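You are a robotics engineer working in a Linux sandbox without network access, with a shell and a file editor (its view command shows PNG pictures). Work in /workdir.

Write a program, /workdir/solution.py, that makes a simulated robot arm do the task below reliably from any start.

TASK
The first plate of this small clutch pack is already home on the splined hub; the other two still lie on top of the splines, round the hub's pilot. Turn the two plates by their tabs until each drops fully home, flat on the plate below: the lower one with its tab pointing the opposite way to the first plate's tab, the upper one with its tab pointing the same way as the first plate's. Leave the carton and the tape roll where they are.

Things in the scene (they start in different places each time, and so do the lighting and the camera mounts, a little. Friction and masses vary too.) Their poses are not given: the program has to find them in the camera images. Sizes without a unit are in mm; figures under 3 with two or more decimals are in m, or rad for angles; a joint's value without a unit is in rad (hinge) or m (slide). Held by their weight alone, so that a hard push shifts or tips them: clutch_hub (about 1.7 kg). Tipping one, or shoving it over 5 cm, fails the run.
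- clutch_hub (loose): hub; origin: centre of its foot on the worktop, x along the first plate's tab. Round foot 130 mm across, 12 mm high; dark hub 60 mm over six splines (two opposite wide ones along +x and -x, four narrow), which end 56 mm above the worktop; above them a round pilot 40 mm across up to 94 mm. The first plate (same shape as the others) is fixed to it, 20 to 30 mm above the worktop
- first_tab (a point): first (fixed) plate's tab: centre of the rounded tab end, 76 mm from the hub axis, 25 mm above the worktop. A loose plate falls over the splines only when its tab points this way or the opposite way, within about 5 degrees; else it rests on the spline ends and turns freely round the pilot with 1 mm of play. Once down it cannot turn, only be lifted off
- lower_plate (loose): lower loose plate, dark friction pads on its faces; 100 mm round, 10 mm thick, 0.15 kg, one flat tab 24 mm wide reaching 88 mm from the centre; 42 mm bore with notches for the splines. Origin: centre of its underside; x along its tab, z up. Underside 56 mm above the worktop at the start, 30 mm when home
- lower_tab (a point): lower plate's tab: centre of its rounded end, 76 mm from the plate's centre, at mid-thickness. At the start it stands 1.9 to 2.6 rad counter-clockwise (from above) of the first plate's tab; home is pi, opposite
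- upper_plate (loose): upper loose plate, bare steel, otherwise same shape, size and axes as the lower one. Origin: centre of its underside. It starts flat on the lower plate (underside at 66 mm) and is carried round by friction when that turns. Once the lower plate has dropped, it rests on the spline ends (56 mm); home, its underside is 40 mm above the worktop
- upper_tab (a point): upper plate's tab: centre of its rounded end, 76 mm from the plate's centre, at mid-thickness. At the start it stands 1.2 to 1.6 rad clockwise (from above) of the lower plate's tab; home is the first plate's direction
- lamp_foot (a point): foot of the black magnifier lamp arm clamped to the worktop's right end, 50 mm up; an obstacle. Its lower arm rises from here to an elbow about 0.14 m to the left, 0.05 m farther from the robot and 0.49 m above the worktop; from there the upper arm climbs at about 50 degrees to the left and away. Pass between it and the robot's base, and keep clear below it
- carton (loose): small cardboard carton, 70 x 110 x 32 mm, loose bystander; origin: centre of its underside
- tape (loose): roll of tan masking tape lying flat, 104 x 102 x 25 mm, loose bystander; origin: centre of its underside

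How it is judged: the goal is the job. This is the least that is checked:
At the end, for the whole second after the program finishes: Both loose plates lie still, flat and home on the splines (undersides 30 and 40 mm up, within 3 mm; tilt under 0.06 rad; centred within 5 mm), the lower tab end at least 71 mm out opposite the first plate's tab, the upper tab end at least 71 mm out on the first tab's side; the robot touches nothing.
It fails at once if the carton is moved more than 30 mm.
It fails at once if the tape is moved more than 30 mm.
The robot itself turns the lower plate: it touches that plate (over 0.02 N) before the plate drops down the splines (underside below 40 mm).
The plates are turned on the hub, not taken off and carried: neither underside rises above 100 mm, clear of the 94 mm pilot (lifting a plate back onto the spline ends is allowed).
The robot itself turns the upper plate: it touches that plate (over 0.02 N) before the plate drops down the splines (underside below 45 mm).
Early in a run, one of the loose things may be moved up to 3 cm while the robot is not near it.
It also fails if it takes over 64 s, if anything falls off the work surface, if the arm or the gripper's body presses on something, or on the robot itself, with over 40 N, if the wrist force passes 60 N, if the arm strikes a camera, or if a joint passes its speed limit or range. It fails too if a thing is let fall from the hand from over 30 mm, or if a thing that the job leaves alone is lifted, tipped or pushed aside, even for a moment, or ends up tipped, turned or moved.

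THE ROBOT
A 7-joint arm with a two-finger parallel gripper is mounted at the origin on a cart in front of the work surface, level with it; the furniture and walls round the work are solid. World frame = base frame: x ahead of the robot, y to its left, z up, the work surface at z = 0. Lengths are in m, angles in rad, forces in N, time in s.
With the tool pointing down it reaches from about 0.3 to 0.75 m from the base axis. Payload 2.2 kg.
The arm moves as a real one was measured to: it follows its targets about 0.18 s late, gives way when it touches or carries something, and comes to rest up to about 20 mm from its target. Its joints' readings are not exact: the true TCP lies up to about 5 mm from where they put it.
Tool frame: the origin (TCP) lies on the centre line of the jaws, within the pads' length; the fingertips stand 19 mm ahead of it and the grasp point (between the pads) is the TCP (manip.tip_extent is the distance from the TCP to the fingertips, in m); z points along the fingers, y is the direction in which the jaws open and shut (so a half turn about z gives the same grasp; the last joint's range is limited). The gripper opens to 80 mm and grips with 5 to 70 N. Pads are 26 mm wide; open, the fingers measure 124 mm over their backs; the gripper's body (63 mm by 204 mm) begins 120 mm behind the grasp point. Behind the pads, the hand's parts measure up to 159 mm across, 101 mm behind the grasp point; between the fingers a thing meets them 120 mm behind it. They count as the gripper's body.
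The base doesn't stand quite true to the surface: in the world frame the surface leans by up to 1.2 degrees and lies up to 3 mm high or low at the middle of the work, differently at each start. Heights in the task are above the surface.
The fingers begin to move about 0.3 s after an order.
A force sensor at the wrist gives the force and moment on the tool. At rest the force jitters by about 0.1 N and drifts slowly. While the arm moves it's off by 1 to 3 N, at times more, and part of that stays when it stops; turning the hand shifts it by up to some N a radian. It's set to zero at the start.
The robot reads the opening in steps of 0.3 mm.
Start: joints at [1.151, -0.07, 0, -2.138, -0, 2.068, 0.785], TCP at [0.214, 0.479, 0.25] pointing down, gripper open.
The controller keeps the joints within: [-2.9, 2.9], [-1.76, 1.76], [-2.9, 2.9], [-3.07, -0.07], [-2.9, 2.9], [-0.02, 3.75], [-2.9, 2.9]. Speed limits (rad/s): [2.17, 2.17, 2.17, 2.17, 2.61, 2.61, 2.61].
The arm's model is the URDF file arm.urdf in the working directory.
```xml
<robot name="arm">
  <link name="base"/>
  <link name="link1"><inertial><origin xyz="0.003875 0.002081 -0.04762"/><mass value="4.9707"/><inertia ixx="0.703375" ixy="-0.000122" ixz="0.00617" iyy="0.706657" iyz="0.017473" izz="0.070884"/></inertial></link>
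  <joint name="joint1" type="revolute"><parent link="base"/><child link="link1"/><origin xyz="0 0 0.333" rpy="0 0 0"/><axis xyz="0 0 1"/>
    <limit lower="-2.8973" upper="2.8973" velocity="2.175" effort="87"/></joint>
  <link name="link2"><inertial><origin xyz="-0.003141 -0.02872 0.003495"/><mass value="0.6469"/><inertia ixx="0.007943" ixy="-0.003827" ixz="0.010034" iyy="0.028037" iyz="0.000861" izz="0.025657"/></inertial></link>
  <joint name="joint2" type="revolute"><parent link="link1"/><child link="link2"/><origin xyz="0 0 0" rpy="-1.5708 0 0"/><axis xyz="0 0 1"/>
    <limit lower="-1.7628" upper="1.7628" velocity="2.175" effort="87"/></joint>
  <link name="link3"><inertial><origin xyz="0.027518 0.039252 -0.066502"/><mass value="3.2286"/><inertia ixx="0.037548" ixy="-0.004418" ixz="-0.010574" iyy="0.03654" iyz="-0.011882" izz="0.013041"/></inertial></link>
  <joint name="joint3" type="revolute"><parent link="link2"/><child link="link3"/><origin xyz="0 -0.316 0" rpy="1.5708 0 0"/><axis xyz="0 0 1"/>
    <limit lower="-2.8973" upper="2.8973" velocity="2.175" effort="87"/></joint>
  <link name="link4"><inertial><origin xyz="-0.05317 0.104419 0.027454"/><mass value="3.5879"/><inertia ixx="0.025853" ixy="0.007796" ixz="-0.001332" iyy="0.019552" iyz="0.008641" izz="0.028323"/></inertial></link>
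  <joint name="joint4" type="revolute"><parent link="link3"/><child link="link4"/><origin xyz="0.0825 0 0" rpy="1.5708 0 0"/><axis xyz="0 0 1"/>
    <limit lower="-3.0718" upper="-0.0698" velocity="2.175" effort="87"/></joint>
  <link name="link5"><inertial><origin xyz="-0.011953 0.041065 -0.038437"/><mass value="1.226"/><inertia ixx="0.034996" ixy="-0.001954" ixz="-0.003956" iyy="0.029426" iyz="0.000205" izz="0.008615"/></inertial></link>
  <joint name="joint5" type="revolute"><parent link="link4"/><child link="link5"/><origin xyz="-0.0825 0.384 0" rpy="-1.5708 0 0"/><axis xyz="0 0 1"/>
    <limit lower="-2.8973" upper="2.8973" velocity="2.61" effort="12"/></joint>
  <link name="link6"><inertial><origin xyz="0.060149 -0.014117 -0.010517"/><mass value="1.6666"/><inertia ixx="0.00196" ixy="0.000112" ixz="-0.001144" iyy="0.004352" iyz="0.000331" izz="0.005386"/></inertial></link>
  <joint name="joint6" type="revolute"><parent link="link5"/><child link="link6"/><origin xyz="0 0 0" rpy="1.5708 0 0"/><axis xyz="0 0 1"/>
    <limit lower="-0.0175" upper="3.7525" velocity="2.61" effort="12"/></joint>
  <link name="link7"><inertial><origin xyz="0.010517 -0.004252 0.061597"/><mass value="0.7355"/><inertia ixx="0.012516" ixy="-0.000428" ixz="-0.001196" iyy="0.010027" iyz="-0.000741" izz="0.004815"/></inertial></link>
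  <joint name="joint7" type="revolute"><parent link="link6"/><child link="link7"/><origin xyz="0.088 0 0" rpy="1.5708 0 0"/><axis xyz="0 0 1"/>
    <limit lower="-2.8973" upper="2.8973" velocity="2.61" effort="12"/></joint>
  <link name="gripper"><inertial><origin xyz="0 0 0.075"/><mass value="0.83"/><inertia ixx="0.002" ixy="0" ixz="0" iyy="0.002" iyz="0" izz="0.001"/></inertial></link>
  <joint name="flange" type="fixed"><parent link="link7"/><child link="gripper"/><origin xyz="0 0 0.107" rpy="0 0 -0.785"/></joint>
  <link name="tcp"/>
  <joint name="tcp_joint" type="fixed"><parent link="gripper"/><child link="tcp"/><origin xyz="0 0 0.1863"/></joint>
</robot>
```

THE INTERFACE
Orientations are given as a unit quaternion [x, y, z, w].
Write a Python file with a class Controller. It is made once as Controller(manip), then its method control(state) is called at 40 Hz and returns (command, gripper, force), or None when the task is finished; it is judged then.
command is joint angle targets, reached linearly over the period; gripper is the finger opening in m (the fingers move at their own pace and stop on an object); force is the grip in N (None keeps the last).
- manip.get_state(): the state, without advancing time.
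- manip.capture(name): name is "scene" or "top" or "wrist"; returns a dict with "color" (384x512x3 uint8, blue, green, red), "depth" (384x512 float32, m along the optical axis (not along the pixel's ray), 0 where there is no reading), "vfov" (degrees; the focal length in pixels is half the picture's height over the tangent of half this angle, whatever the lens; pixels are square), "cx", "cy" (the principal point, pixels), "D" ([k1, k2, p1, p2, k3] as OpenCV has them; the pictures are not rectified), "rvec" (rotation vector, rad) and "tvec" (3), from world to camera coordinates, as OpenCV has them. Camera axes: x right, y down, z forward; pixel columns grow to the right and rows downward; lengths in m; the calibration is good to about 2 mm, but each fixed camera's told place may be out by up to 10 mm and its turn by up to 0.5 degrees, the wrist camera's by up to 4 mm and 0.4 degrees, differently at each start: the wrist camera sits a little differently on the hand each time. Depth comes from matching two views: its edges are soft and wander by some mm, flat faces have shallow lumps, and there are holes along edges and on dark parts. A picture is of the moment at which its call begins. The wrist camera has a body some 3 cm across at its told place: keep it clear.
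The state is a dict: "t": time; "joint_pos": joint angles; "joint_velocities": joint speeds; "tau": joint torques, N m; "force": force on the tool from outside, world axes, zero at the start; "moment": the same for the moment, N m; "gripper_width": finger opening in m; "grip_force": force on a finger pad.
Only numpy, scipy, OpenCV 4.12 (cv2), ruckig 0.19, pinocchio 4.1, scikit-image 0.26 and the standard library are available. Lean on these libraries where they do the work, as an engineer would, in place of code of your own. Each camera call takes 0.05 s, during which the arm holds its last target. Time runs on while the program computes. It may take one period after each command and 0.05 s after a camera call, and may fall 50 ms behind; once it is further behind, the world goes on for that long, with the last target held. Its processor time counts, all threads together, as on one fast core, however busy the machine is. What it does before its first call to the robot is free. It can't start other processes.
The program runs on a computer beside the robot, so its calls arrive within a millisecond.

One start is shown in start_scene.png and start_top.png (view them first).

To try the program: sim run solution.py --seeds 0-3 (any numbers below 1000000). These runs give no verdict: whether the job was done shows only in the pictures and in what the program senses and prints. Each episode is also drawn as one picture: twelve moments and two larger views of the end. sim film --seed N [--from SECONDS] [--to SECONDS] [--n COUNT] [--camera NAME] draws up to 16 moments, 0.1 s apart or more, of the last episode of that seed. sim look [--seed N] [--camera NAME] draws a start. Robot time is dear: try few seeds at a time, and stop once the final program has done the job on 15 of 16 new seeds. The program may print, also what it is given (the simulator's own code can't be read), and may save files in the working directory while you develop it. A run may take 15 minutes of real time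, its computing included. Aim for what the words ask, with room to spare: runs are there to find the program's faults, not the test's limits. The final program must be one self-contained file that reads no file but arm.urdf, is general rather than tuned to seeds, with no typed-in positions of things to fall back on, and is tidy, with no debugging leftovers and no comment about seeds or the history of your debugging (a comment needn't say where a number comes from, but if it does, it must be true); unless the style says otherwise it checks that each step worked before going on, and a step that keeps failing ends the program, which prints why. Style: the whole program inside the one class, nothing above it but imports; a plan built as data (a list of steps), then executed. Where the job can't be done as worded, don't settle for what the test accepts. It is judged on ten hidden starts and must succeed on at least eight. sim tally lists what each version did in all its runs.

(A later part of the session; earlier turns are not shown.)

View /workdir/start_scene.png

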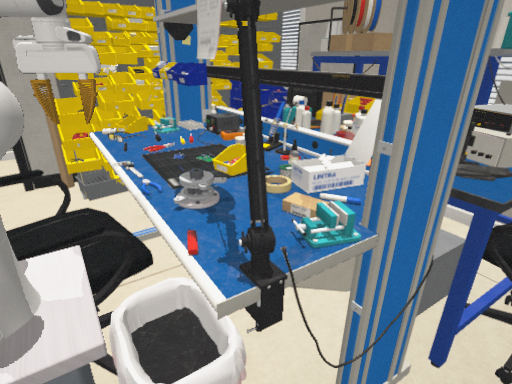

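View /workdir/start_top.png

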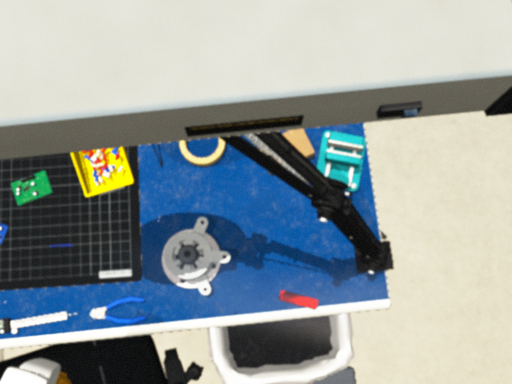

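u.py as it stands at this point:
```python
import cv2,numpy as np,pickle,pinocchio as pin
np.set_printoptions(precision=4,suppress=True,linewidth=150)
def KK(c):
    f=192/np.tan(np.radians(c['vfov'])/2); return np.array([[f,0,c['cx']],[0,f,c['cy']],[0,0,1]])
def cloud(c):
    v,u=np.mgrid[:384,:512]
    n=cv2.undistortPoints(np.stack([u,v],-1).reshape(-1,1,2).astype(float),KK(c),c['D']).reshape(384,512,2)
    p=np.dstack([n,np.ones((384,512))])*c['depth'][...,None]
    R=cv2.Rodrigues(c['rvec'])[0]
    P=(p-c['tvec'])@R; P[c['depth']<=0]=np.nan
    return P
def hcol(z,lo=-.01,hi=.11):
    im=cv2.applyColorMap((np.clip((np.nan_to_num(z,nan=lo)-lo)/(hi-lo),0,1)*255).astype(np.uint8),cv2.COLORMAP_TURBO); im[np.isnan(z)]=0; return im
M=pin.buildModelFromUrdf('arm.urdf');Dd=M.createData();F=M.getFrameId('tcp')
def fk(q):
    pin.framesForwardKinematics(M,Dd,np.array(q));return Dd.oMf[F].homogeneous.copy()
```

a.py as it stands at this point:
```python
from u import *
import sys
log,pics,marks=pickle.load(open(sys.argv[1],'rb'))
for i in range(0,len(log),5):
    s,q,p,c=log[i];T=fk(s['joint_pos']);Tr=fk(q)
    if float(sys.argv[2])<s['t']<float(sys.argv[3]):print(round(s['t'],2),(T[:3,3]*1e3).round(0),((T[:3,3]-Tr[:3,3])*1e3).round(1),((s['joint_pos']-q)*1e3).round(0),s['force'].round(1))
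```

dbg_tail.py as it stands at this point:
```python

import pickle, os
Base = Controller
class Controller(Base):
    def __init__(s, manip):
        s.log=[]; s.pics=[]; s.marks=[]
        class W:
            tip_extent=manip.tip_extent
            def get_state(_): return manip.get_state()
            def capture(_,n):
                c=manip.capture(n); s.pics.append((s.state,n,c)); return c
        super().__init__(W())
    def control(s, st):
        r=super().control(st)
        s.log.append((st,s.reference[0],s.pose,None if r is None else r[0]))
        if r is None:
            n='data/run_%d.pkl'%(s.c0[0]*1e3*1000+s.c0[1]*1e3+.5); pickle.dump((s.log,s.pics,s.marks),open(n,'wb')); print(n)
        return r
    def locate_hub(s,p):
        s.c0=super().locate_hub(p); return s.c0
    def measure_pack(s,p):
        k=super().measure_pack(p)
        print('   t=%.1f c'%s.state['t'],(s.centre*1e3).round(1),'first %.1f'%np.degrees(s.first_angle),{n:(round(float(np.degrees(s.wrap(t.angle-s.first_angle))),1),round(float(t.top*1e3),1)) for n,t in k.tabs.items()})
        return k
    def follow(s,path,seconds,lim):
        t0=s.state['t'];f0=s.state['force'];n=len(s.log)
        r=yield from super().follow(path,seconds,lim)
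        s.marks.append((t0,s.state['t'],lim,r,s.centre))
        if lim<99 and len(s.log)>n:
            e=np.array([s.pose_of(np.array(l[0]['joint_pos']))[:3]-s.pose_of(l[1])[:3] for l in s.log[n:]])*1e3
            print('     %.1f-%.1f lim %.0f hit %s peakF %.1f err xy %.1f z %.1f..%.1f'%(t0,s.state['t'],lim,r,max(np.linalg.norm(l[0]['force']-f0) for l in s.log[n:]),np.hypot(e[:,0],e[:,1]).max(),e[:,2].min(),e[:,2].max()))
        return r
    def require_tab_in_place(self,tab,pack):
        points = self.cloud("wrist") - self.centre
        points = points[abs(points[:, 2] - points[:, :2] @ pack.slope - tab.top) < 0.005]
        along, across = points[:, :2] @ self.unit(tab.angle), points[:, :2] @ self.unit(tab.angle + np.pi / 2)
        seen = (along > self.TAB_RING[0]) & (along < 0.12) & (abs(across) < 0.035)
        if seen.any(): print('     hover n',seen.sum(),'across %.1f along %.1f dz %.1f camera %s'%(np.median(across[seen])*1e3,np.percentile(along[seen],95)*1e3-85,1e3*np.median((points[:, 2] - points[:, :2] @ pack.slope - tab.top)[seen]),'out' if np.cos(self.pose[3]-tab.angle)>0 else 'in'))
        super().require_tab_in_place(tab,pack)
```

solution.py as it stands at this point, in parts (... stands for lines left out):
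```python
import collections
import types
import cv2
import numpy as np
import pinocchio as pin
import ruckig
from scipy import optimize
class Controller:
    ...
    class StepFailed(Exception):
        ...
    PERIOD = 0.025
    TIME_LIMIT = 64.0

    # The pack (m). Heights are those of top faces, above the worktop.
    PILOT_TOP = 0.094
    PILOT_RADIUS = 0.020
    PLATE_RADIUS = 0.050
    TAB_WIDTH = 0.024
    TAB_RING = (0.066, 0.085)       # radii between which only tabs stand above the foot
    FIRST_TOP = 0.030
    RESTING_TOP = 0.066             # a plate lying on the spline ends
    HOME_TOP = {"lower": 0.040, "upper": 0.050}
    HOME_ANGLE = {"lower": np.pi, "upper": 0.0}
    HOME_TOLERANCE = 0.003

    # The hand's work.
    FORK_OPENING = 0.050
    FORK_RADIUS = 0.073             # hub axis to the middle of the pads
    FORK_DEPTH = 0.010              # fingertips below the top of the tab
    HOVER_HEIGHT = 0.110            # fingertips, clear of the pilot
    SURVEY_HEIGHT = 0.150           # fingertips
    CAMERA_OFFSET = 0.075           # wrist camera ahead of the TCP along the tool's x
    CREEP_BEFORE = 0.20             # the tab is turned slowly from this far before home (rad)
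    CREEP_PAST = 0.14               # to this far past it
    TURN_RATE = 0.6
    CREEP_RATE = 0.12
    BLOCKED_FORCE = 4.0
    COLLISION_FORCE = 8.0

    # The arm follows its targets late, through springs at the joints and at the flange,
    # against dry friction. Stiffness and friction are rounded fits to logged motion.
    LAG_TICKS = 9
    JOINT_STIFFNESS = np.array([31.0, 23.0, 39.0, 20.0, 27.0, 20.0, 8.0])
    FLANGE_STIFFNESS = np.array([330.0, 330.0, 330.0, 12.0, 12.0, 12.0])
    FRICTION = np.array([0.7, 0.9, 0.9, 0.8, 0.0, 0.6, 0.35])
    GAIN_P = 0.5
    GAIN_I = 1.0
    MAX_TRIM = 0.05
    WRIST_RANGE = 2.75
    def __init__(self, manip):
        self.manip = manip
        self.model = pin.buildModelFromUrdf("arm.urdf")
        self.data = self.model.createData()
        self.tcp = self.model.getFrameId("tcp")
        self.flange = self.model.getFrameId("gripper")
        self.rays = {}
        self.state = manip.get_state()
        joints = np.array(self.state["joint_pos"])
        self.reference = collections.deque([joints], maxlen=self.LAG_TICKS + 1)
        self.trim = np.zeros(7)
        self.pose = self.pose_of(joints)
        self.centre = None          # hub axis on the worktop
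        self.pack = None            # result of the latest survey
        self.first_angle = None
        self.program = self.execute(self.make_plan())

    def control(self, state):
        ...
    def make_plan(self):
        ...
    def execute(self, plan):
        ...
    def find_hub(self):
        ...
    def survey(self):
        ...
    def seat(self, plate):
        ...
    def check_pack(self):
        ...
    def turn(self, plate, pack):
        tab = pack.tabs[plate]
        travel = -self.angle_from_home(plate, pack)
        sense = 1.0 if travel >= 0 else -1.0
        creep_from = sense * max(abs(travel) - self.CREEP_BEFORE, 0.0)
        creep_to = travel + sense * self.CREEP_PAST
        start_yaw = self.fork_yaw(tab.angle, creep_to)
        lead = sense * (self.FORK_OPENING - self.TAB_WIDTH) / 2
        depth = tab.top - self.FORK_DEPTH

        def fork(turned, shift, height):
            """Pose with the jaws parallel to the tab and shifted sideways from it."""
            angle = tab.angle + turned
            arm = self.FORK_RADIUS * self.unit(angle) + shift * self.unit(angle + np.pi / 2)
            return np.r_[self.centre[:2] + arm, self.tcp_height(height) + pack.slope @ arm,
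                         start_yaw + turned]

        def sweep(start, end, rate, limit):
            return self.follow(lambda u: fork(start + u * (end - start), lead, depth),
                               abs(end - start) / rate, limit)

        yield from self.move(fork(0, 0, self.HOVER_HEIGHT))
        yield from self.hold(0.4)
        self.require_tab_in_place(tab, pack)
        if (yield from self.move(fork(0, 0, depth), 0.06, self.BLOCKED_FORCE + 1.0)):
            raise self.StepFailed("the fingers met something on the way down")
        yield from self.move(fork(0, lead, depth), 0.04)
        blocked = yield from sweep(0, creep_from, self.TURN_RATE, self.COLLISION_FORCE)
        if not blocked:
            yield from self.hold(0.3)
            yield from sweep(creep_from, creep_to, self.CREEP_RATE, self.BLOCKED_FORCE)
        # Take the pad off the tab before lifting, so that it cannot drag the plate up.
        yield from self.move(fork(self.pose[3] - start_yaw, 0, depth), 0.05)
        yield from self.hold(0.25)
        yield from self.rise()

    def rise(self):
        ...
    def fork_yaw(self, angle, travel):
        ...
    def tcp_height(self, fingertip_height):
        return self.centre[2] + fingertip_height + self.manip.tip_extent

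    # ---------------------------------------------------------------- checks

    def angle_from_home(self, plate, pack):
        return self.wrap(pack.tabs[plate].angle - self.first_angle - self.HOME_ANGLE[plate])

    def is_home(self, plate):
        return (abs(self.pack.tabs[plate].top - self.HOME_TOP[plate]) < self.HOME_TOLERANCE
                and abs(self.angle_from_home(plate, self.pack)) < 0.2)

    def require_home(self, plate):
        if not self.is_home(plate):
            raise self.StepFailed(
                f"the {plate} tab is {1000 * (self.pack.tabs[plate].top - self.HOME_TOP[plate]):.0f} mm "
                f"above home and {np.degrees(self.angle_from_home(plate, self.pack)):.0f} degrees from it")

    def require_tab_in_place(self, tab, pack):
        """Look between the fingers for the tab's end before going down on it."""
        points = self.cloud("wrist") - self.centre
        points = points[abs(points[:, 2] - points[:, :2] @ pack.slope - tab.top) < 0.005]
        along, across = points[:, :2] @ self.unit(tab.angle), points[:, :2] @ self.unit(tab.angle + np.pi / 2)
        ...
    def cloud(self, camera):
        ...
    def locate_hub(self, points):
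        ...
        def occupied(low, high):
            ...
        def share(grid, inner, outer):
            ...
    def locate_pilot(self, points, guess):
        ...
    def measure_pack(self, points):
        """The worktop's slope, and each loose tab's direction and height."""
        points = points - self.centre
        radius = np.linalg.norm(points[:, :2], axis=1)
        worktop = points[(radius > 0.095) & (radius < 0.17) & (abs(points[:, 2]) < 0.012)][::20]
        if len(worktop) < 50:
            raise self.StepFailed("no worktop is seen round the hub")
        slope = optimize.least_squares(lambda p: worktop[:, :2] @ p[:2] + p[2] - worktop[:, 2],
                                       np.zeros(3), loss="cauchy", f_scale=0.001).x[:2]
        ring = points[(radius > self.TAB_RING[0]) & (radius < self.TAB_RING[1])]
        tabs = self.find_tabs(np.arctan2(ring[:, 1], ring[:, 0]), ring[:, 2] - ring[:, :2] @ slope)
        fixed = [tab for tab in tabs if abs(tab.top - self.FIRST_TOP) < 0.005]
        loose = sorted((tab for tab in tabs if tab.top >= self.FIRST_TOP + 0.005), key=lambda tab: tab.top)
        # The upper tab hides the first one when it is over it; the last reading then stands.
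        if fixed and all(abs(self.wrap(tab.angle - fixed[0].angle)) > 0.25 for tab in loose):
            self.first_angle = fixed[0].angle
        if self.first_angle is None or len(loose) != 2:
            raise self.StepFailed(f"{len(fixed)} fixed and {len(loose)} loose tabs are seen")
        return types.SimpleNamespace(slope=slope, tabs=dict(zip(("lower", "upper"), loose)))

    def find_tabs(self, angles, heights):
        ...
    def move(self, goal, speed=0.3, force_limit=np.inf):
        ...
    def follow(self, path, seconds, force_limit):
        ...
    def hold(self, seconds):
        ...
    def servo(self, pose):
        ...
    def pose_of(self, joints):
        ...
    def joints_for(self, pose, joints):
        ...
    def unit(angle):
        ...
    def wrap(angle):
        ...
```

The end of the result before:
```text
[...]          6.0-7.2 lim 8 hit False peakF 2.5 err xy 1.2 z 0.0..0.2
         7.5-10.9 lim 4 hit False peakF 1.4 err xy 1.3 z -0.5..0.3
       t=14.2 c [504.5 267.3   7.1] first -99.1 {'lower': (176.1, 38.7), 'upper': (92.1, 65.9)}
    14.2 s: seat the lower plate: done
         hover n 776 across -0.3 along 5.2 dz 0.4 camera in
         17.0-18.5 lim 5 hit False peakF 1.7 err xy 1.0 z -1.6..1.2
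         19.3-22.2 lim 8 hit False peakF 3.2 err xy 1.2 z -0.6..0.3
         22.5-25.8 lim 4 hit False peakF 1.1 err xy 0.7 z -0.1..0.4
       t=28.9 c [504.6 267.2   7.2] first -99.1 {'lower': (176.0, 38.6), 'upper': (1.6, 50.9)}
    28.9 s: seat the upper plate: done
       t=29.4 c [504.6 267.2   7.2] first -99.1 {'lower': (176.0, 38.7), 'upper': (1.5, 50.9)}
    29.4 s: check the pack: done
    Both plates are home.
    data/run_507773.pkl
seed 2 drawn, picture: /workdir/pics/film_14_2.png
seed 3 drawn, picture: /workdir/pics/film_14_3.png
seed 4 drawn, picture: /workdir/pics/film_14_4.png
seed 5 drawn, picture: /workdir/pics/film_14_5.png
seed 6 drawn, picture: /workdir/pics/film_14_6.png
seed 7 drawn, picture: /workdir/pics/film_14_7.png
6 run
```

```bash
cd /workdir; sim film --seed 6 --from 23 --to 27.5 --n 16 --camera wrist; python -c "
from u import *
log,pics,marks=pickle.load(open('data/run_502723.pkl','rb'))
ims=[]
for s,n,c in pics:
    if n=='wrist' and (29<s['t']<30.2 or 40<s['t']<40.8):
        P=cloud(c);sl=np.s_[10:230,130:350];H=P[...,2]-.0099
        ims.append(np.hstack([cv2.resize(x[sl],(660,660),interpolation=0) for x in(c['color'],hcol(H,.03,.08))]))
        X=P[...,:2]-[.5005,.2224];r=np.linalg.norm(X,axis=2);a=np.degrees(np.arctan2(X[...,1],X[...,0]))+45.6
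        print([round(float(np.median(H[(r>.036)&(r<.045)&(abs((a-k+180)%360-180)<10)]))*1e3,1) for k in range(0,360,45)])
cv2.imwrite('m.png',np.vstack(ims))
"; python a.py data/run_502723.pkl 23 27.5
```

View /workdir/m.png

View /workdir/pics/part_6_0.png

```text
picture: /workdir/pics/part_1_6.png
[58.4, 60.5, 64.8, 69.1, 70.0, 68.0, 63.7, 59.7]
[50.1, 49.6, 49.5, 50.1, 50.4, 50.7, 50.6, 50.5]
23.1 [554. 172.  84.] [-0.   1.2 -0.1] [  1.   2.   1.   3.   0.  -3. -14.] [ 0.6 -1.  -0. ]
23.23 [554. 172.  84.] [-0.1  1.2 -0.1] [ 1.  2.  1.  3.  0. -3. -4.] [ 0.7 -1.4  0.5]
23.35 [553. 171.  84.] [-0.5  1.  -0.2] [ 1.  1.  1.  1.  0. -2.  2.] [ 0.4 -1.1 -0.1]
23.48 [553. 171.  84.] [-0.5  0.7 -0.1] [ 0. -1.  1. -1.  0.  1.  2.] [ 0.7 -0.8  0.3]
23.6 [552. 170.  84.] [-0.6  0.2 -0.1] [-0. -1.  1. -2.  0.  1.  0.] [ 0.8 -1.3  0.4]
23.73 [551. 169.  84.] [-0.4  0.  -0.1] [-1. -1.  1. -2.  0.  1. -0.] [ 0.3 -1.7 -0.2]
23.85 [551. 168.  84.] [-0.2 -0.1 -0.1] [-1. -0.  1. -1.  0.  1. -0.] [ 0.2 -1.3  0.2]
23.98 [550. 167.  84.] [-0.3 -0.3  0.1] [-1. -1.  1. -1.  0. -0. -1.] [ 0.9 -1.5 -0.1]
24.1 [549. 166.  85.] [-0.4 -0.3  0.2] [-1. -1.  1. -1.  0. -0. -0.] [ 1.  -1.6 -0.1]
24.23 [548. 166.  85.] [-0.4 -0.1  0.2] [-1. -1.  1. -1.  0. -0. -0.] [-0.  -1.9  0. ]
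24.35 [547. 165.  85.] [-0.4  0.   0.1] [-1. -1.  1. -1.  0.  0. -0.] [ 0.7 -1.5  0.2]
24.48 [546. 164.  84.] [-0.4  0.  -0. ] [-1. -1.  1. -1.  0.  0. -0.] [ 0.1 -1.8 -0.4]
24.6 [546. 164.  84.] [-0.3 -0.  -0. ] [-1. -1.  1. -1.  0. -0. -0.] [ 0.5 -1.4  0.2]
24.73 [545. 163.  84.] [-0.3  0.  -0. ] [-1. -1.  1. -1.  0. -0. -0.] [-0.1 -1.7  0.4]
24.85 [544. 162.  85.] [-0.4  0.1  0. ] [-1. -1.  1. -1.  0. -0.  0.] [ 0.2 -1.5 -0.2]
24.98 [543. 162.  85.] [-0.4  0.2 -0. ] [-1. -1.  1. -1.  0. -0.  0.] [ 0.9 -1.8  0.1]
25.1 [542. 161.  85.] [-0.4  0.2 -0. ] [-1. -0.  1. -1.  0. -0.  0.] [ 1.  -0.9  0.1]
25.23 [541. 161.  85.] [-0.3  0.2 -0. ] [-1. -0.  1. -1.  0. -0.  0.] [ 0.7 -1.6  0.2]
25.35 [540. 160.  85.] [-0.3  0.2 -0. ] [-0. -0.  1. -1.  0. -0.  0.] [ 0.3 -1.8  0.4]
25.48 [539. 160.  85.] [-0.3  0.3 -0. ] [-0. -0.  1. -1.  0. -0.  0.] [ 0.5 -1.8  0.5]
25.6 [538. 159.  85.] [-0.4  0.3 -0. ] [-0. -0.  1. -1.  0. -0.  0.] [ 0.3 -2.2 -0. ]
25.73 [537. 158.  85.] [-0.4  0.4 -0.1] [-0. -0.  1. -1.  0. -0.  0.] [ 0.1 -1.7 -0.3]
25.85 [536. 158.  85.] [-0.4  0.4 -0.1] [-0. -0.  1. -0.  0. -0.  0.] [ 0.7 -1.9  0. ]
25.98 [535. 157.  85.] [-0.4  0.4 -0.1] [-0. -0.  1. -0.  0. -0.  0.] [ 0.4 -2.   0.3]
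26.1 [534. 157.  85.] [-0.4  0.5 -0.1] [ 0. -0.  1. -0.  0. -1. -0.] [-0.1 -2.2 -0.1]
26.23 [533. 157.  85.] [-0.6  0.4 -0. ] [ 1. -0.  0.  0.  0. -2. -1.] [ 0.6 -1.6  0. ]
26.35 [533. 156.  85.] [-0.2  0.5 -0. ] [ 1.  1.  0.  1.  0. -2. -3.] [ 0.2 -1.9 -0.1]
26.48 [533. 156.  85.] [-0.1  0.3 -0. ] [ 1.  1. -0.  2.  0. -3. -5.] [ 0.1 -1.8  0. ]
26.6 [534. 156.  85.] [0.1 0.3 0.1] [ 1.  1. -0.  2.  0. -2. -3.] [ 0.3 -1.9  0.2]
26.73 [535. 157.  85.] [0.4 0.  0.4] [ 0.  0. -0.  1.  0. -1. -0.] [ 0.4 -1.9 -0.1]
26.85 [537. 158.  85.] [ 0.1 -0.3  0.7] [-0. -2. -0. -1.  0.  1. -0.] [-0.2 -2.4  0.7]
26.98 [540. 161.  85.] [-0.4 -0.3  0.8] [-0. -3. -0. -3.  0.  1. -1.] [ 0.3 -1.6 -0.2]
27.1 [543. 163.  85.] [ 0.  -0.3  0.4] [-0. -2. -0. -2.  0.  2. -2.] [ 0.1 -0.9  0. ]
27.23 [544. 163.  85.] [-0.2 -0.7  0.1] [-1. -2. -0. -4.  0.  3. -3.] [ 0.4 -2.1  0.4]
27.35 [544. 163.  85.] [-0.2 -0.7  0.1] [-1. -2. -0. -4.  0.  3. -3.] [ 0.1 -2.2  0.1]
27.48 [544. 163.  85.] [-0.2 -0.7  0.1] [-1. -2. -0. -4.  0.  3. -3.] [ 0.2 -1.9  0.1]
```

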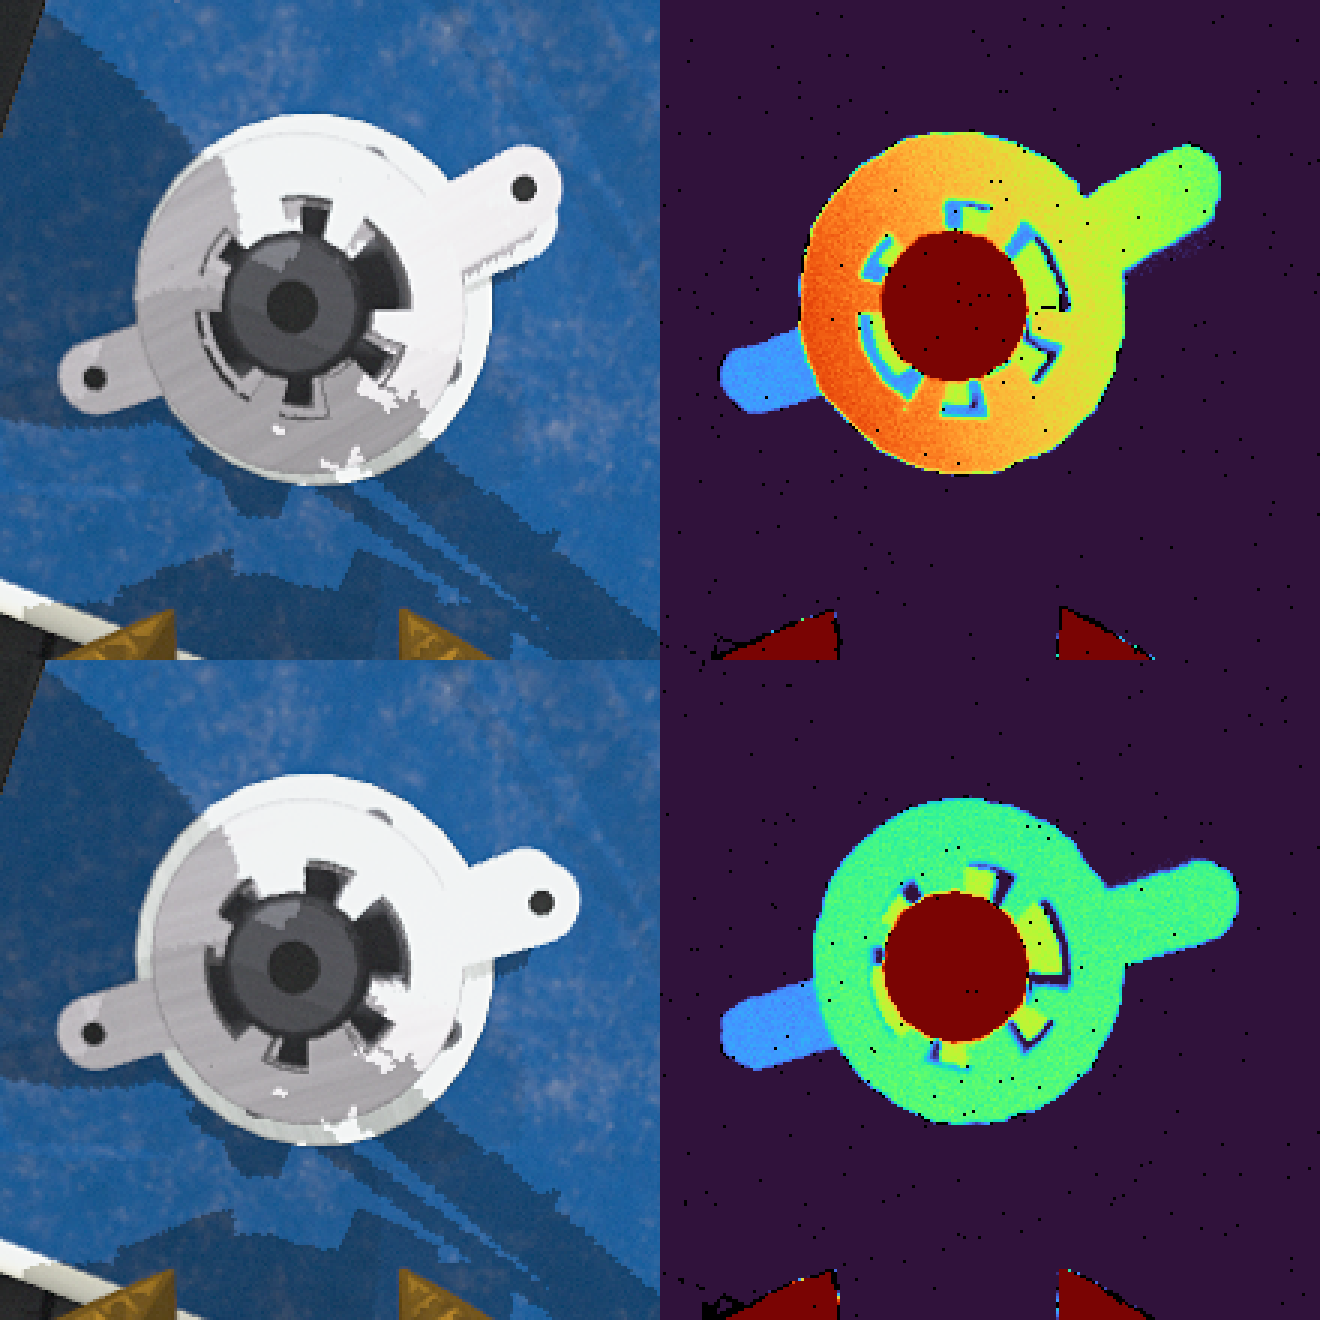

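```text
The path /workdir/pics/part_6_0.png does not exist. Please provide a valid path.
```

```bash
cd /workdir; python - <<'E'
s=open('solution.py').read()
def rep(a,b):
    global s
    assert s.count(a)==1,a
    s=s.replace(a,b)
rep('''    FORK_DEPTH = 0.010              # fingertips below the top of the tab
''','''    FORK_HEIGHT = 0.046             # fingertips, low enough for a tab that dips as its plate starts to fall
    FORK_BITE = 0.008               # least reach of the fingertips below the top of the tab
''')
rep("depth = tab.top - self.FORK_DEPTH","depth = min(self.FORK_HEIGHT, tab.top - self.FORK_BITE)")
rep('''    CREEP_BEFORE = 0.20             # the tab is turned slowly from this far before home (rad)
    CREEP_PAST = 0.14               # to this far past it
''','''    # The slow part of a turn, before and past home (rad). The lower tab falls clear of the
    # fingers; the upper one stays between them, so it is pushed only within its play.
    CREEP_BEFORE = 0.20
    CREEP_PAST = {"lower": 0.10, "upper": 0.04}
    CREEP_EXTRA = 0.04              # further past home on each repeated turn
''')
rep("sense * self.CREEP_PAST\n","sense * (self.CREEP_PAST[plate] + self.CREEP_EXTRA * self.turns_made[plate])\n")
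rep('''        # Take the pad off''','''        self.turns_made[plate] += 1
        # Take the pad off''')
rep('''        self.first_angle = None
''','''        self.first_angle = None
        self.turns_made = collections.Counter()
''')
rep('''    RESTING_TOP = 0.066             # a plate lying on the spline ends
''','')
rep('''    FIRST_TOP =''','''    FACE_RING = (0.036, 0.046)      # radii between the notches and the rim
    FIRST_TOP =''')
rep('''    def is_home(self, plate):
        return (abs(self.pack.tabs[plate].top - self.HOME_TOP[plate]) < self.HOME_TOLERANCE
                and abs(self.angle_from_home(plate, self.pack)) < 0.2)

    def require_home(self, plate):
        if not self.is_home(plate):
            raise self.StepFailed(
                f"the {plate} tab is {1000 * (self.pack.tabs[plate].top - self.HOME_TOP[plate]):.0f} mm "
                f"above home and {np.degrees(self.angle_from_home(plate, self.pack)):.0f} degrees from it")
''','''    def height_over_home(self, plate):
        """A tipped plate can have its tab at home height, so its face counts too where it shows."""
        top = self.pack.tabs[plate].top
        return (max(top, self.pack.face_top) if plate == "upper" else top) - self.HOME_TOP[plate]

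    def is_home(self, plate):
        return (abs(self.height_over_home(plate)) < self.HOME_TOLERANCE
                and abs(self.angle_from_home(plate, self.pack)) < 0.2)

    def require_home(self, plate):
        if not self.is_home(plate):
            raise self.StepFailed(f"the {plate} plate is {1000 * self.height_over_home(plate):.0f} mm above home "
                                  f"and {np.degrees(self.angle_from_home(plate, self.pack)):.0f} degrees from it")
''')
rep('''        ring = points[(radius > self.TAB_RING[0]) & (radius < self.TAB_RING[1])]
        tabs = self.find_tabs(np.arctan2(ring[:, 1], ring[:, 0]), ring[:, 2] - ring[:, :2] @ slope)
''','''        heights = points[:, 2] - points[:, :2] @ slope
        face = (radius > self.FACE_RING[0]) & (radius < self.FACE_RING[1])
        ring = (radius > self.TAB_RING[0]) & (radius < self.TAB_RING[1])
        tabs = self.find_tabs(np.arctan2(points[ring, 1], points[ring, 0]), heights[ring])
''')
rep('''        return types.SimpleNamespace(slope=slope, tabs=dict(zip(("lower", "upper"), loose)))''','''        return types.SimpleNamespace(slope=slope, face_top=np.percentile(heights[face], 85),
                                     tabs=dict(zip(("lower", "upper"), loose)))''')
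rep('''"""The worktop's slope, and each loose tab's direction and height."""''','''"""The worktop's slope, the upper plate's high side, and each loose tab's direction and height."""''')
open('solution.py','w').write(s)
d=open('dbg_tail.py').read().replace("for n,t in k.tabs.items()})","for n,t in k.tabs.items()},'face %.1f'%(k.face_top*1e3))");open('dbg_tail.py','w').write(d)
E
cat solution.py dbg_tail.py > dbg.py; sim run dbg.py --seeds 6-13 | grep -v -e ': done' -e 'lim 5' -e drawn -e printed
```

```text
seed 6: ran (30.87 s)
  peaks (forces smoothed over 0.04 s; joint_speed as a share of its limit): {'wrist_N': 1.87, 'joint_speed': 0.51}
       t=2.3 c [500.6 222.7   9.9] first -46.0 {'lower': (123.1, 65.1), 'upper': (50.4, 75.8)} face 76.8
         hover n 663 across -2.2 along 1.9 dz 1.1 camera out
         6.4-8.2 lim 8 hit False peakF 2.2 err xy 1.8 z -0.3..0.4
         8.5-11.5 lim 4 hit False peakF 2.1 err xy 1.6 z -0.6..0.2
       t=15.6 c [500.5 222.4  10. ] first -45.8 {'lower': (178.8, 39.5), 'upper': (104.7, 65.9)} face 66.8
         hover n 687 across -0.9 along 2.3 dz 0.8 camera out
         19.5-22.7 lim 8 hit False peakF 2.4 err xy 0.8 z -0.7..0.6
         23.0-25.5 lim 4 hit False peakF 1.4 err xy 1.2 z -0.3..0.3
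       t=29.1 c [500.5 222.4   9.9] first -45.8 {'lower': (177.7, 39.4), 'upper': (0.4, 50.2)} face 50.8
       t=29.5 c [500.6 222.4   9.9] first -45.8 {'lower': (177.8, 39.6), 'upper': (0.3, 50.2)} face 50.9
    Both plates are home.
    data/run_502723.pkl
seed 7: ran (30.0 s)
  peaks (forces smoothed over 0.04 s; joint_speed as a share of its limit): {'wrist_N': 1.84, 'joint_speed': 0.6}
       t=2.2 c [504.6 267.6   7.2] first -98.9 {'lower': (141.7, 64.9), 'upper': (56.6, 76.3)} face 76.9
         hover n 666 across -0.5 along 1.8 dz 1.1 camera out
         6.1-7.4 lim 8 hit False peakF 2.4 err xy 1.3 z 0.1..0.3
         7.7-10.7 lim 4 hit False peakF 1.5 err xy 1.4 z -0.5..0.3
       t=14.0 c [504.6 267.3   7.2] first -99.0 {'lower': (176.5, 38.7), 'upper': (92.4, 65.8)} face 66.9
         hover n 775 across -0.2 along 5.1 dz 0.4 camera in
         19.3-22.1 lim 8 hit False peakF 3.3 err xy 1.2 z -0.5..0.2
         22.4-24.9 lim 4 hit False peakF 1.1 err xy 0.7 z -0.1..0.4
       t=28.2 c [504.5 267.3   7.1] first -99.0 {'lower': (176.3, 38.7), 'upper': (-3.1, 50.8)} face 51.0
       t=28.6 c [504.6 267.3   7.1] first -99.0 {'lower': (176.2, 38.8), 'upper': (-3.1, 51.0)} face 50.9
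    Both plates are home.
    data/run_507773.pkl
seed 8: ran (30.97 s)
  peaks (forces smoothed over 0.04 s; joint_speed as a share of its limit): {'wrist_N': 1.61, 'joint_speed': 0.59}
       t=2.1 c [482.2 275.7   3.6] first 103.5 {'lower': (123.4, 65.6), 'upper': (38.3, 75.5)} face 76.8
         hover n 574 across 0.3 along 0.0 dz -0.5 camera in
         5.8-7.6 lim 8 hit False peakF 2.2 err xy 1.0 z 0.3..0.9
         7.9-10.9 lim 4 hit False peakF 1.5 err xy 1.4 z -0.4..0.6
       t=14.5 c [482.  275.7   3.5] first 103.7 {'lower': (177.7, 39.9), 'upper': (91.3, 66.2)} face 66.8
         hover n 490 across 0.0 along -3.3 dz 0.3 camera out
         20.0-22.8 lim 8 hit False peakF 3.5 err xy 1.7 z 0.2..0.9
         23.1-25.6 lim 4 hit False peakF 1.3 err xy 0.8 z 0.0..0.2
       t=29.2 c [482.  275.8   3.5] first 103.7 {'lower': (176.4, 40.0), 'upper': (-0.4, 49.4)} face 50.8
       t=29.6 c [482.  275.7   3.5] first 103.7 {'lower': (176.6, 40.0), 'upper': (-0.4, 49.5)} face 50.8
    Both plates are home.
    data/run_477778.pkl
seed 9: ran (29.32 s)
  peaks (forces smoothed over 0.04 s; joint_speed as a share of its limit): {'wrist_N': 1.65, 'joint_speed': 0.59}
       t=2.3 c [528.2 218.7   3. ] first 100.2 {'lower': (144.9, 65.7), 'upper': (55.0, 76.0)} face 76.9
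         hover n 559 across 0.9 along -0.2 dz -0.7 camera in
         6.3-7.5 lim 8 hit False peakF 2.1 err xy 0.8 z 0.4..0.9
         7.8-10.8 lim 4 hit False peakF 2.1 err xy 1.7 z -1.1..1.0
       t=14.4 c [528.3 218.4   3. ] first 100.0 {'lower': (175.6, 39.6), 'upper': (85.2, 66.1)} face 66.8
         hover n 644 across -1.0 along 1.6 dz 0.2 camera in
         18.1-20.8 lim 8 hit False peakF 3.1 err xy 1.5 z 0.1..0.8
         21.1-23.6 lim 4 hit False peakF 1.3 err xy 2.0 z -0.1..0.2
       t=27.5 c [528.2 218.3   3. ] first 100.0 {'lower': (175.6, 39.6), 'upper': (-1.1, 49.8)} face 50.8
       t=28.0 c [528.1 218.3   3. ] first 100.0 {'lower': (175.6, 39.7), 'upper': (-1.1, 49.8)} face 50.9
    Both plates are home.
    data/run_537728.pkl
seed 10: ran (29.45 s)
  peaks (forces smoothed over 0.04 s; joint_speed as a share of its limit): {'wrist_N': 1.9, 'joint_speed': 0.57}
       t=2.4 c [530.6 214.2   3.5] first -127.0 {'lower': (143.3, 65.4), 'upper': (58.8, 76.2)} face 76.8
         hover n 635 across 0.7 along 1.2 dz 0.5 camera out
         6.3-7.5 lim 8 hit False peakF 2.4 err xy 1.6 z -0.0..1.2
         7.8-10.8 lim 4 hit False peakF 1.6 err xy 1.7 z -1.1..0.5
       t=13.9 c [530.5 214.    3.6] first -127.1 {'lower': (177.9, 39.2), 'upper': (93.0, 65.9)} face 66.8
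         hover n 840 across -1.4 along 7.9 dz 0.2 camera in
         18.9-21.8 lim 8 hit False peakF 3.0 err xy 1.5 z -0.4..0.3
         22.1-24.6 lim 4 hit False peakF 1.2 err xy 1.5 z -0.3..0.3
       t=27.6 c [530.6 214.    3.5] first -127.1 {'lower': (177.9, 39.2), 'upper': (-3.7, 50.1)} face 50.7
       t=28.1 c [530.6 213.8   3.5] first -127.1 {'lower': (178.0, 39.1), 'upper': (-4.0, 50.0)} face 50.7
    Both plates are home.
    data/run_532718.pkl
seed 11: ran (30.07 s)
  peaks (forces smoothed over 0.04 s; joint_speed as a share of its limit): {'wrist_N': 1.82, 'joint_speed': 0.59}
       t=2.1 c [463.8 233.6  -2.8] first -169.2 {'lower': (113.5, 64.8), 'upper': (33.3, 76.1)} face 76.8
         hover n 418 across 3.3 along -5.0 dz -0.9 camera out
         6.6-8.7 lim 8 hit False peakF 4.0 err xy 1.7 z 0.4..1.0
         9.0-12.0 lim 4 hit False peakF 1.6 err xy 1.9 z -0.1..0.6
       t=15.2 c [463.8 233.7  -3. ] first -169.1 {'lower': (179.9, 39.4), 'upper': (97.0, 66.3)} face 66.9
         hover n 637 across 6.3 along 1.7 dz -1.1 camera in
         19.6-22.6 lim 8 hit False peakF 2.3 err xy 1.9 z -0.5..0.5
         22.9-25.4 lim 4 hit False peakF 1.3 err xy 1.9 z -0.4..-0.0
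       t=28.3 c [464.1 233.8  -3. ] first -169.1 {'lower': (179.2, 39.4), 'upper': (-0.6, 50.2)} face 51.0
       t=28.7 c [463.8 233.7  -2.9] first -169.1 {'lower': (179.1, 39.2), 'upper': (-0.8, 50.0)} face 50.8
    Both plates are home.
    data/run_452738.pkl
seed 12: ran (30.32 s)
  peaks (forces smoothed over 0.04 s; joint_speed as a share of its limit): {'wrist_N': 1.85, 'joint_speed': 0.56}
       t=2.1 c [476.4 274.3   3.7] first -115.3 {'lower': (113.0, 64.1), 'upper': (33.6, 76.1)} face 77.0
         hover n 632 across 0.9 along 1.3 dz 0.3 camera out
         6.0-8.1 lim 8 hit False peakF 3.7 err xy 1.1 z -0.0..0.9
         8.4-11.4 lim 4 hit False peakF 1.6 err xy 1.8 z -0.6..0.1
       t=14.6 c [476.4 274.    3.6] first -115.4 {'lower': (178.4, 39.1), 'upper': (97.7, 65.9)} face 66.8
         hover n 642 across -0.3 along 1.5 dz 0.1 camera in
         19.7-22.7 lim 8 hit False peakF 2.4 err xy 1.3 z -0.5..0.2
         23.0-25.5 lim 4 hit False peakF 1.4 err xy 1.0 z -0.3..0.3
       t=28.5 c [476.4 274.2   3.6] first -115.4 {'lower': (178.4, 38.9), 'upper': (-0.7, 50.7)} face 50.9
       t=29.0 c [476.5 274.    3.6] first -115.4 {'lower': (178.6, 39.0), 'upper': (-1.0, 50.6)} face 50.9
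    Both plates are home.
    data/run_477783.pkl
seed 13: ran (32.05 s)
  peaks (forces smoothed over 0.04 s; joint_speed as a share of its limit): {'wrist_N': 1.93, 'joint_speed': 0.6}
       t=2.2 c [528.1 262.6   6.5] first -86.2 {'lower': (108.8, 64.9), 'upper': (35.5, 76.6)} face 76.9
         hover n 622 across 0.9 along 0.8 dz -0.2 camera out
         6.2-8.4 lim 8 hit False peakF 3.9 err xy 2.7 z -1.0..1.5
         8.7-11.7 lim 4 hit False peakF 2.4 err xy 3.1 z -1.0..0.5
       t=15.2 c [528.1 262.1   6.4] first -86.3 {'lower': (178.7, 38.5), 'upper': (103.8, 65.6)} face 66.9
         hover n 677 across 5.8 along 3.2 dz -0.2 camera in
         20.8-24.0 lim 8 hit False peakF 2.2 err xy 1.4 z -0.5..0.1
         24.3-26.8 lim 4 hit False peakF 1.3 err xy 0.8 z -0.3..0.3
       t=30.2 c [528.3 262.    6.3] first -86.3 {'lower': (177.9, 38.6), 'upper': (-1.4, 50.7)} face 50.9
       t=30.7 c [528.2 261.9   6.4] first -86.3 {'lower': (177.9, 38.5), 'upper': (-1.3, 50.6)} face 50.8
    Both plates are home.
    data/run_537773.pkl
8 run
```

```bash
cd /workdir; cat > b.py <<'E'
from u import *
import glob
from scipy.spatial import cKDTree
rows=[]
for f in sorted(glob.glob('data/run_*')):
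    log,pics,marks=pickle.load(open(f,'rb'))
    W=[(s,c) for s,n,c in pics if n=='wrist'];surv=None
    # lamp clearance
    L=cloud(pics[0][2]).reshape(-1,3);L=L[np.isfinite(L[:,0])];L=L[(L[:,2]>.12)&(L[:,2]<.8)&(L[:,0]>.38)&(L[:,0]<.6)&(L[:,1]<.2)&(L[:,1]>-.2)]
    tr=cKDTree(L);L=L[np.array([len(x) for x in tr.query_ball_point(L,.008)])>12];tr=cKDTree(L);best=(9,)
    for l in log[::4]:
        T=fk(l[0]['joint_pos']);o=[Dd.oMi[i].translation.copy() for i in range(8)]
        S=[(o[6],.075),(o[7],.06),(o[7]+[0,0,.04],.055),((o[6]+o[4])/2,.07)]+[(T[:3,:3]@[0,y,-.15]+T[:3,3],.04) for y in(-.075,.075)]+[(T[:3,:3]@[.077,.021,-.167]+T[:3,3],.03)]
        for k,(p,r) in enumerate(S): best=min(best,(tr.query(p)[0]-r,k,l[0]['t']))
    out=[]
    for s,c in W:
        T=fk(s['joint_pos']);P=cloud(c).reshape(-1,3);P=P[np.isfinite(P[:,0])];X=(P-T[:3,3])@T[:3,:3];X=X[(X[:,2]<-.005)&(X[:,2]>-.04)&(abs(X[:,0])<.025)&(abs(X[:,1])<.06)]
        a,b=X[X[:,1]>0],X[X[:,1]<0];ex=(np.percentile(a[:,0],90)+np.percentile(b[:,0],90))/2;ey=(np.percentile(a[:,1],3)+np.percentile(b[:,1],97))/2
        yaw=np.arctan2(T[1,0],T[0,0])
        cen=[m[4] for m in marks if m[0]>=s['t']-.2][0] if any(m[0]>=s['t']-.2 for m in marks) else None
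        if cen is None: continue
        if T[2,3]-cen[2]>.15: surv=yaw;continue
        ang=np.arctan2(*(T[:2,3]-cen[:2])[::-1]);u=np.array([np.cos(ang),np.sin(ang)]);n=np.array([-u[1],u[0]]);Y=P-cen
        Y=Y[abs(Y[:,2]-.064)<.006];al,ac=Y[:,:2]@u,Y[:,:2]@n;m=(al>.066)&(al<.12)&(abs(ac)<.035)
        d=u*(np.percentile(al[m],95)-.0855)+n*np.median(ac[m])
        Rr=lambda y:np.array([[np.cos(y),np.sin(y)],[np.sin(y),-np.cos(y)]])
        pred=(Rr(yaw)-Rr(surv))@[ex-.0095,ey]
        out.append('dyaw %4.0f d %s pred %s'%(np.degrees((yaw-surv+np.pi)%(2*np.pi)-np.pi),(np.array([d@u,d@n])*1e3).round(1),(np.array([pred@u,pred@n])*1e3).round(1)))
    print(f[9:15],'clear %.0f (%d)'%(best[0]*1e3,best[1]),'ex %.1f ey %.1f'%(ex*1e3,ey*1e3),*out,sep=' | ')
E
python b.py
```

```text
452738 | clear 75 (0) | ex 8.1 ey 1.3 | dyaw  -83 d [-5.4  3.4] pred [-2.5  0.3] | dyaw  -83 d [-5.2  3.4] pred [-2.5  0.3] | dyaw   81 d [1.7 6.9] pred [0.  2.5] | dyaw   81 d [1.9 6.9] pred [0.  2.5]
462713 | clear 122 (0) | ex 11.3 ey 0.3 | dyaw  -60 d [ 0.6 -3.6] pred [-0.8  1.7] | dyaw  -60 d [ 0.8 -3.3] pred [-0.7  1.8] | dyaw   99 d [ 0.3 -3.8] pred [2.3 1.6] | dyaw   99 d [ 0.2 -3.9] pred [2.4 1.6]
477778 | clear 113 (0) | ex 10.1 ey -1.3 | dyaw   15 d [-0.1  2. ] pred [ 0.3 -0.2] | dyaw   15 d [0.  1.4] pred [ 0.3 -0.2] | dyaw  163 d [-3.7 -0.3] pred [0.8 2.6] | dyaw  163 d [-3.6 -0.1] pred [0.7 2.5]
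477783 | clear 114 (0) | ex 12.4 ey -0.2 | dyaw  -33 d [ 0.9 -2.4] pred [ 0.6 -1.5] | dyaw  -33 d [ 0.8 -2.7] pred [ 0.6 -1.5] | dyaw  131 d [ 1.6 -1.3] pred [-4.6 -2.5] | dyaw  131 d [ 1.5 -1.2] pred [-4.6 -2.5]
482723 | clear 76 (0) | ex 8.2 ey 0.6 | dyaw  -61 d [-3.2  2. ] pred [-1.2  0.8] | dyaw  -61 d [-3.1  2. ] pred [-1.3  0.8] | dyaw   96 d [3.2 6.6] pred [0.9 2. ] | dyaw   96 d [3.5 6.2] pred [0.9 2. ]
487788 | clear 97 (0) | ex 9.4 ey -2.5 | dyaw -106 d [-1.  8.] pred [2.1 3.3] | dyaw   52 d [2.2 2.3] pred [ 2.  -0.7]
502723 | clear 74 (0) | ex 11.0 ey 1.2 | dyaw   52 d [ 1.4 -1.6] pred [1.5 0.7] | dyaw   52 d [ 1.3 -1.6] pred [1.5 0.7] | dyaw   33 d [1.8 1.5] pred [0.9 0.6] | dyaw   33 d [1.8 1.6] pred [0.9 0.6]
507773 | clear 107 (0) | ex 10.8 ey -0.7 | dyaw   13 d [ 1.3 -0.9] pred [-0.1  0.3] | dyaw   13 d [ 1.1 -0.9] pred [-0.2  0.3] | dyaw  143 d [ 4.9 -1. ] pred [-1.9 -2.2] | dyaw  143 d [ 4.9 -1.1] pred [-1.9 -2.3]
512718 | clear 69 (0) | ex 8.9 ey 1.2 | dyaw  -60 d [-1.7  0. ] pred [-1.3  0. ] | dyaw   70 d [1.7 4.6] pred [-0.7  1.3]
522743 | clear 72 (0) | ex 11.6 ey 0.0 | dyaw  -60 d [ 0.2 -1.7] pred [ 1.  -1.8] | dyaw  -60 d [-0.  -1.4] pred [ 1.  -1.8] | dyaw  100 d [2.  0.1] pred [-2.5 -2. ] | dyaw  100 d [1.9 0.1] pred [-2.5 -1.9]
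522763 | clear 92 (0) | ex 14.0 ey 1.0 | dyaw    5 d [1.6 0.4] pred [0.1 0.4] | dyaw    5 d [1.5 0.4] pred [0.1 0.4] | dyaw  166 d [-1.3  1.7] pred [-9.   1.2] | dyaw  166 d [-1.6  1.8] pred [-9.   1.2]
532718 | clear 75 (0) | ex 8.6 ey -2.3 | dyaw   -6 d [ 0.7 -1.7] pred [0.3 0.1] | dyaw   -6 d [ 0.5 -1.7] pred [0.3 0.1] | dyaw  122 d [ 7.4 -2.4] pred [ 3.2 -3. ] | dyaw  122 d [ 7.3 -2.3] pred [ 3.2 -2.8]
537728 | clear 51 (0) | ex 11.1 ey 1.6 | dyaw   41 d [-0.5  2.9] pred [-1.5 -0.7] | dyaw   41 d [-0.6  2.9] pred [-1.4 -0.7] | dyaw  -17 d [ 1.5 -2. ] pred [0.4 0.5] | dyaw  -17 d [ 1.1 -2.1] pred [0.4 0.6]
537773 | clear 92 (0) | ex 11.0 ey 2.0 | dyaw   -5 d [ 0.3 -1.5] pred [-0.2 -0.1] | dyaw   -5 d [ 0.5 -1.6] pred [-0.2 -0.1] | dyaw  169 d [2.8 4.9] pred [-3.2  3.7] | dyaw  169 d [3.1 4.8] pred [-3.2  3.8]
```

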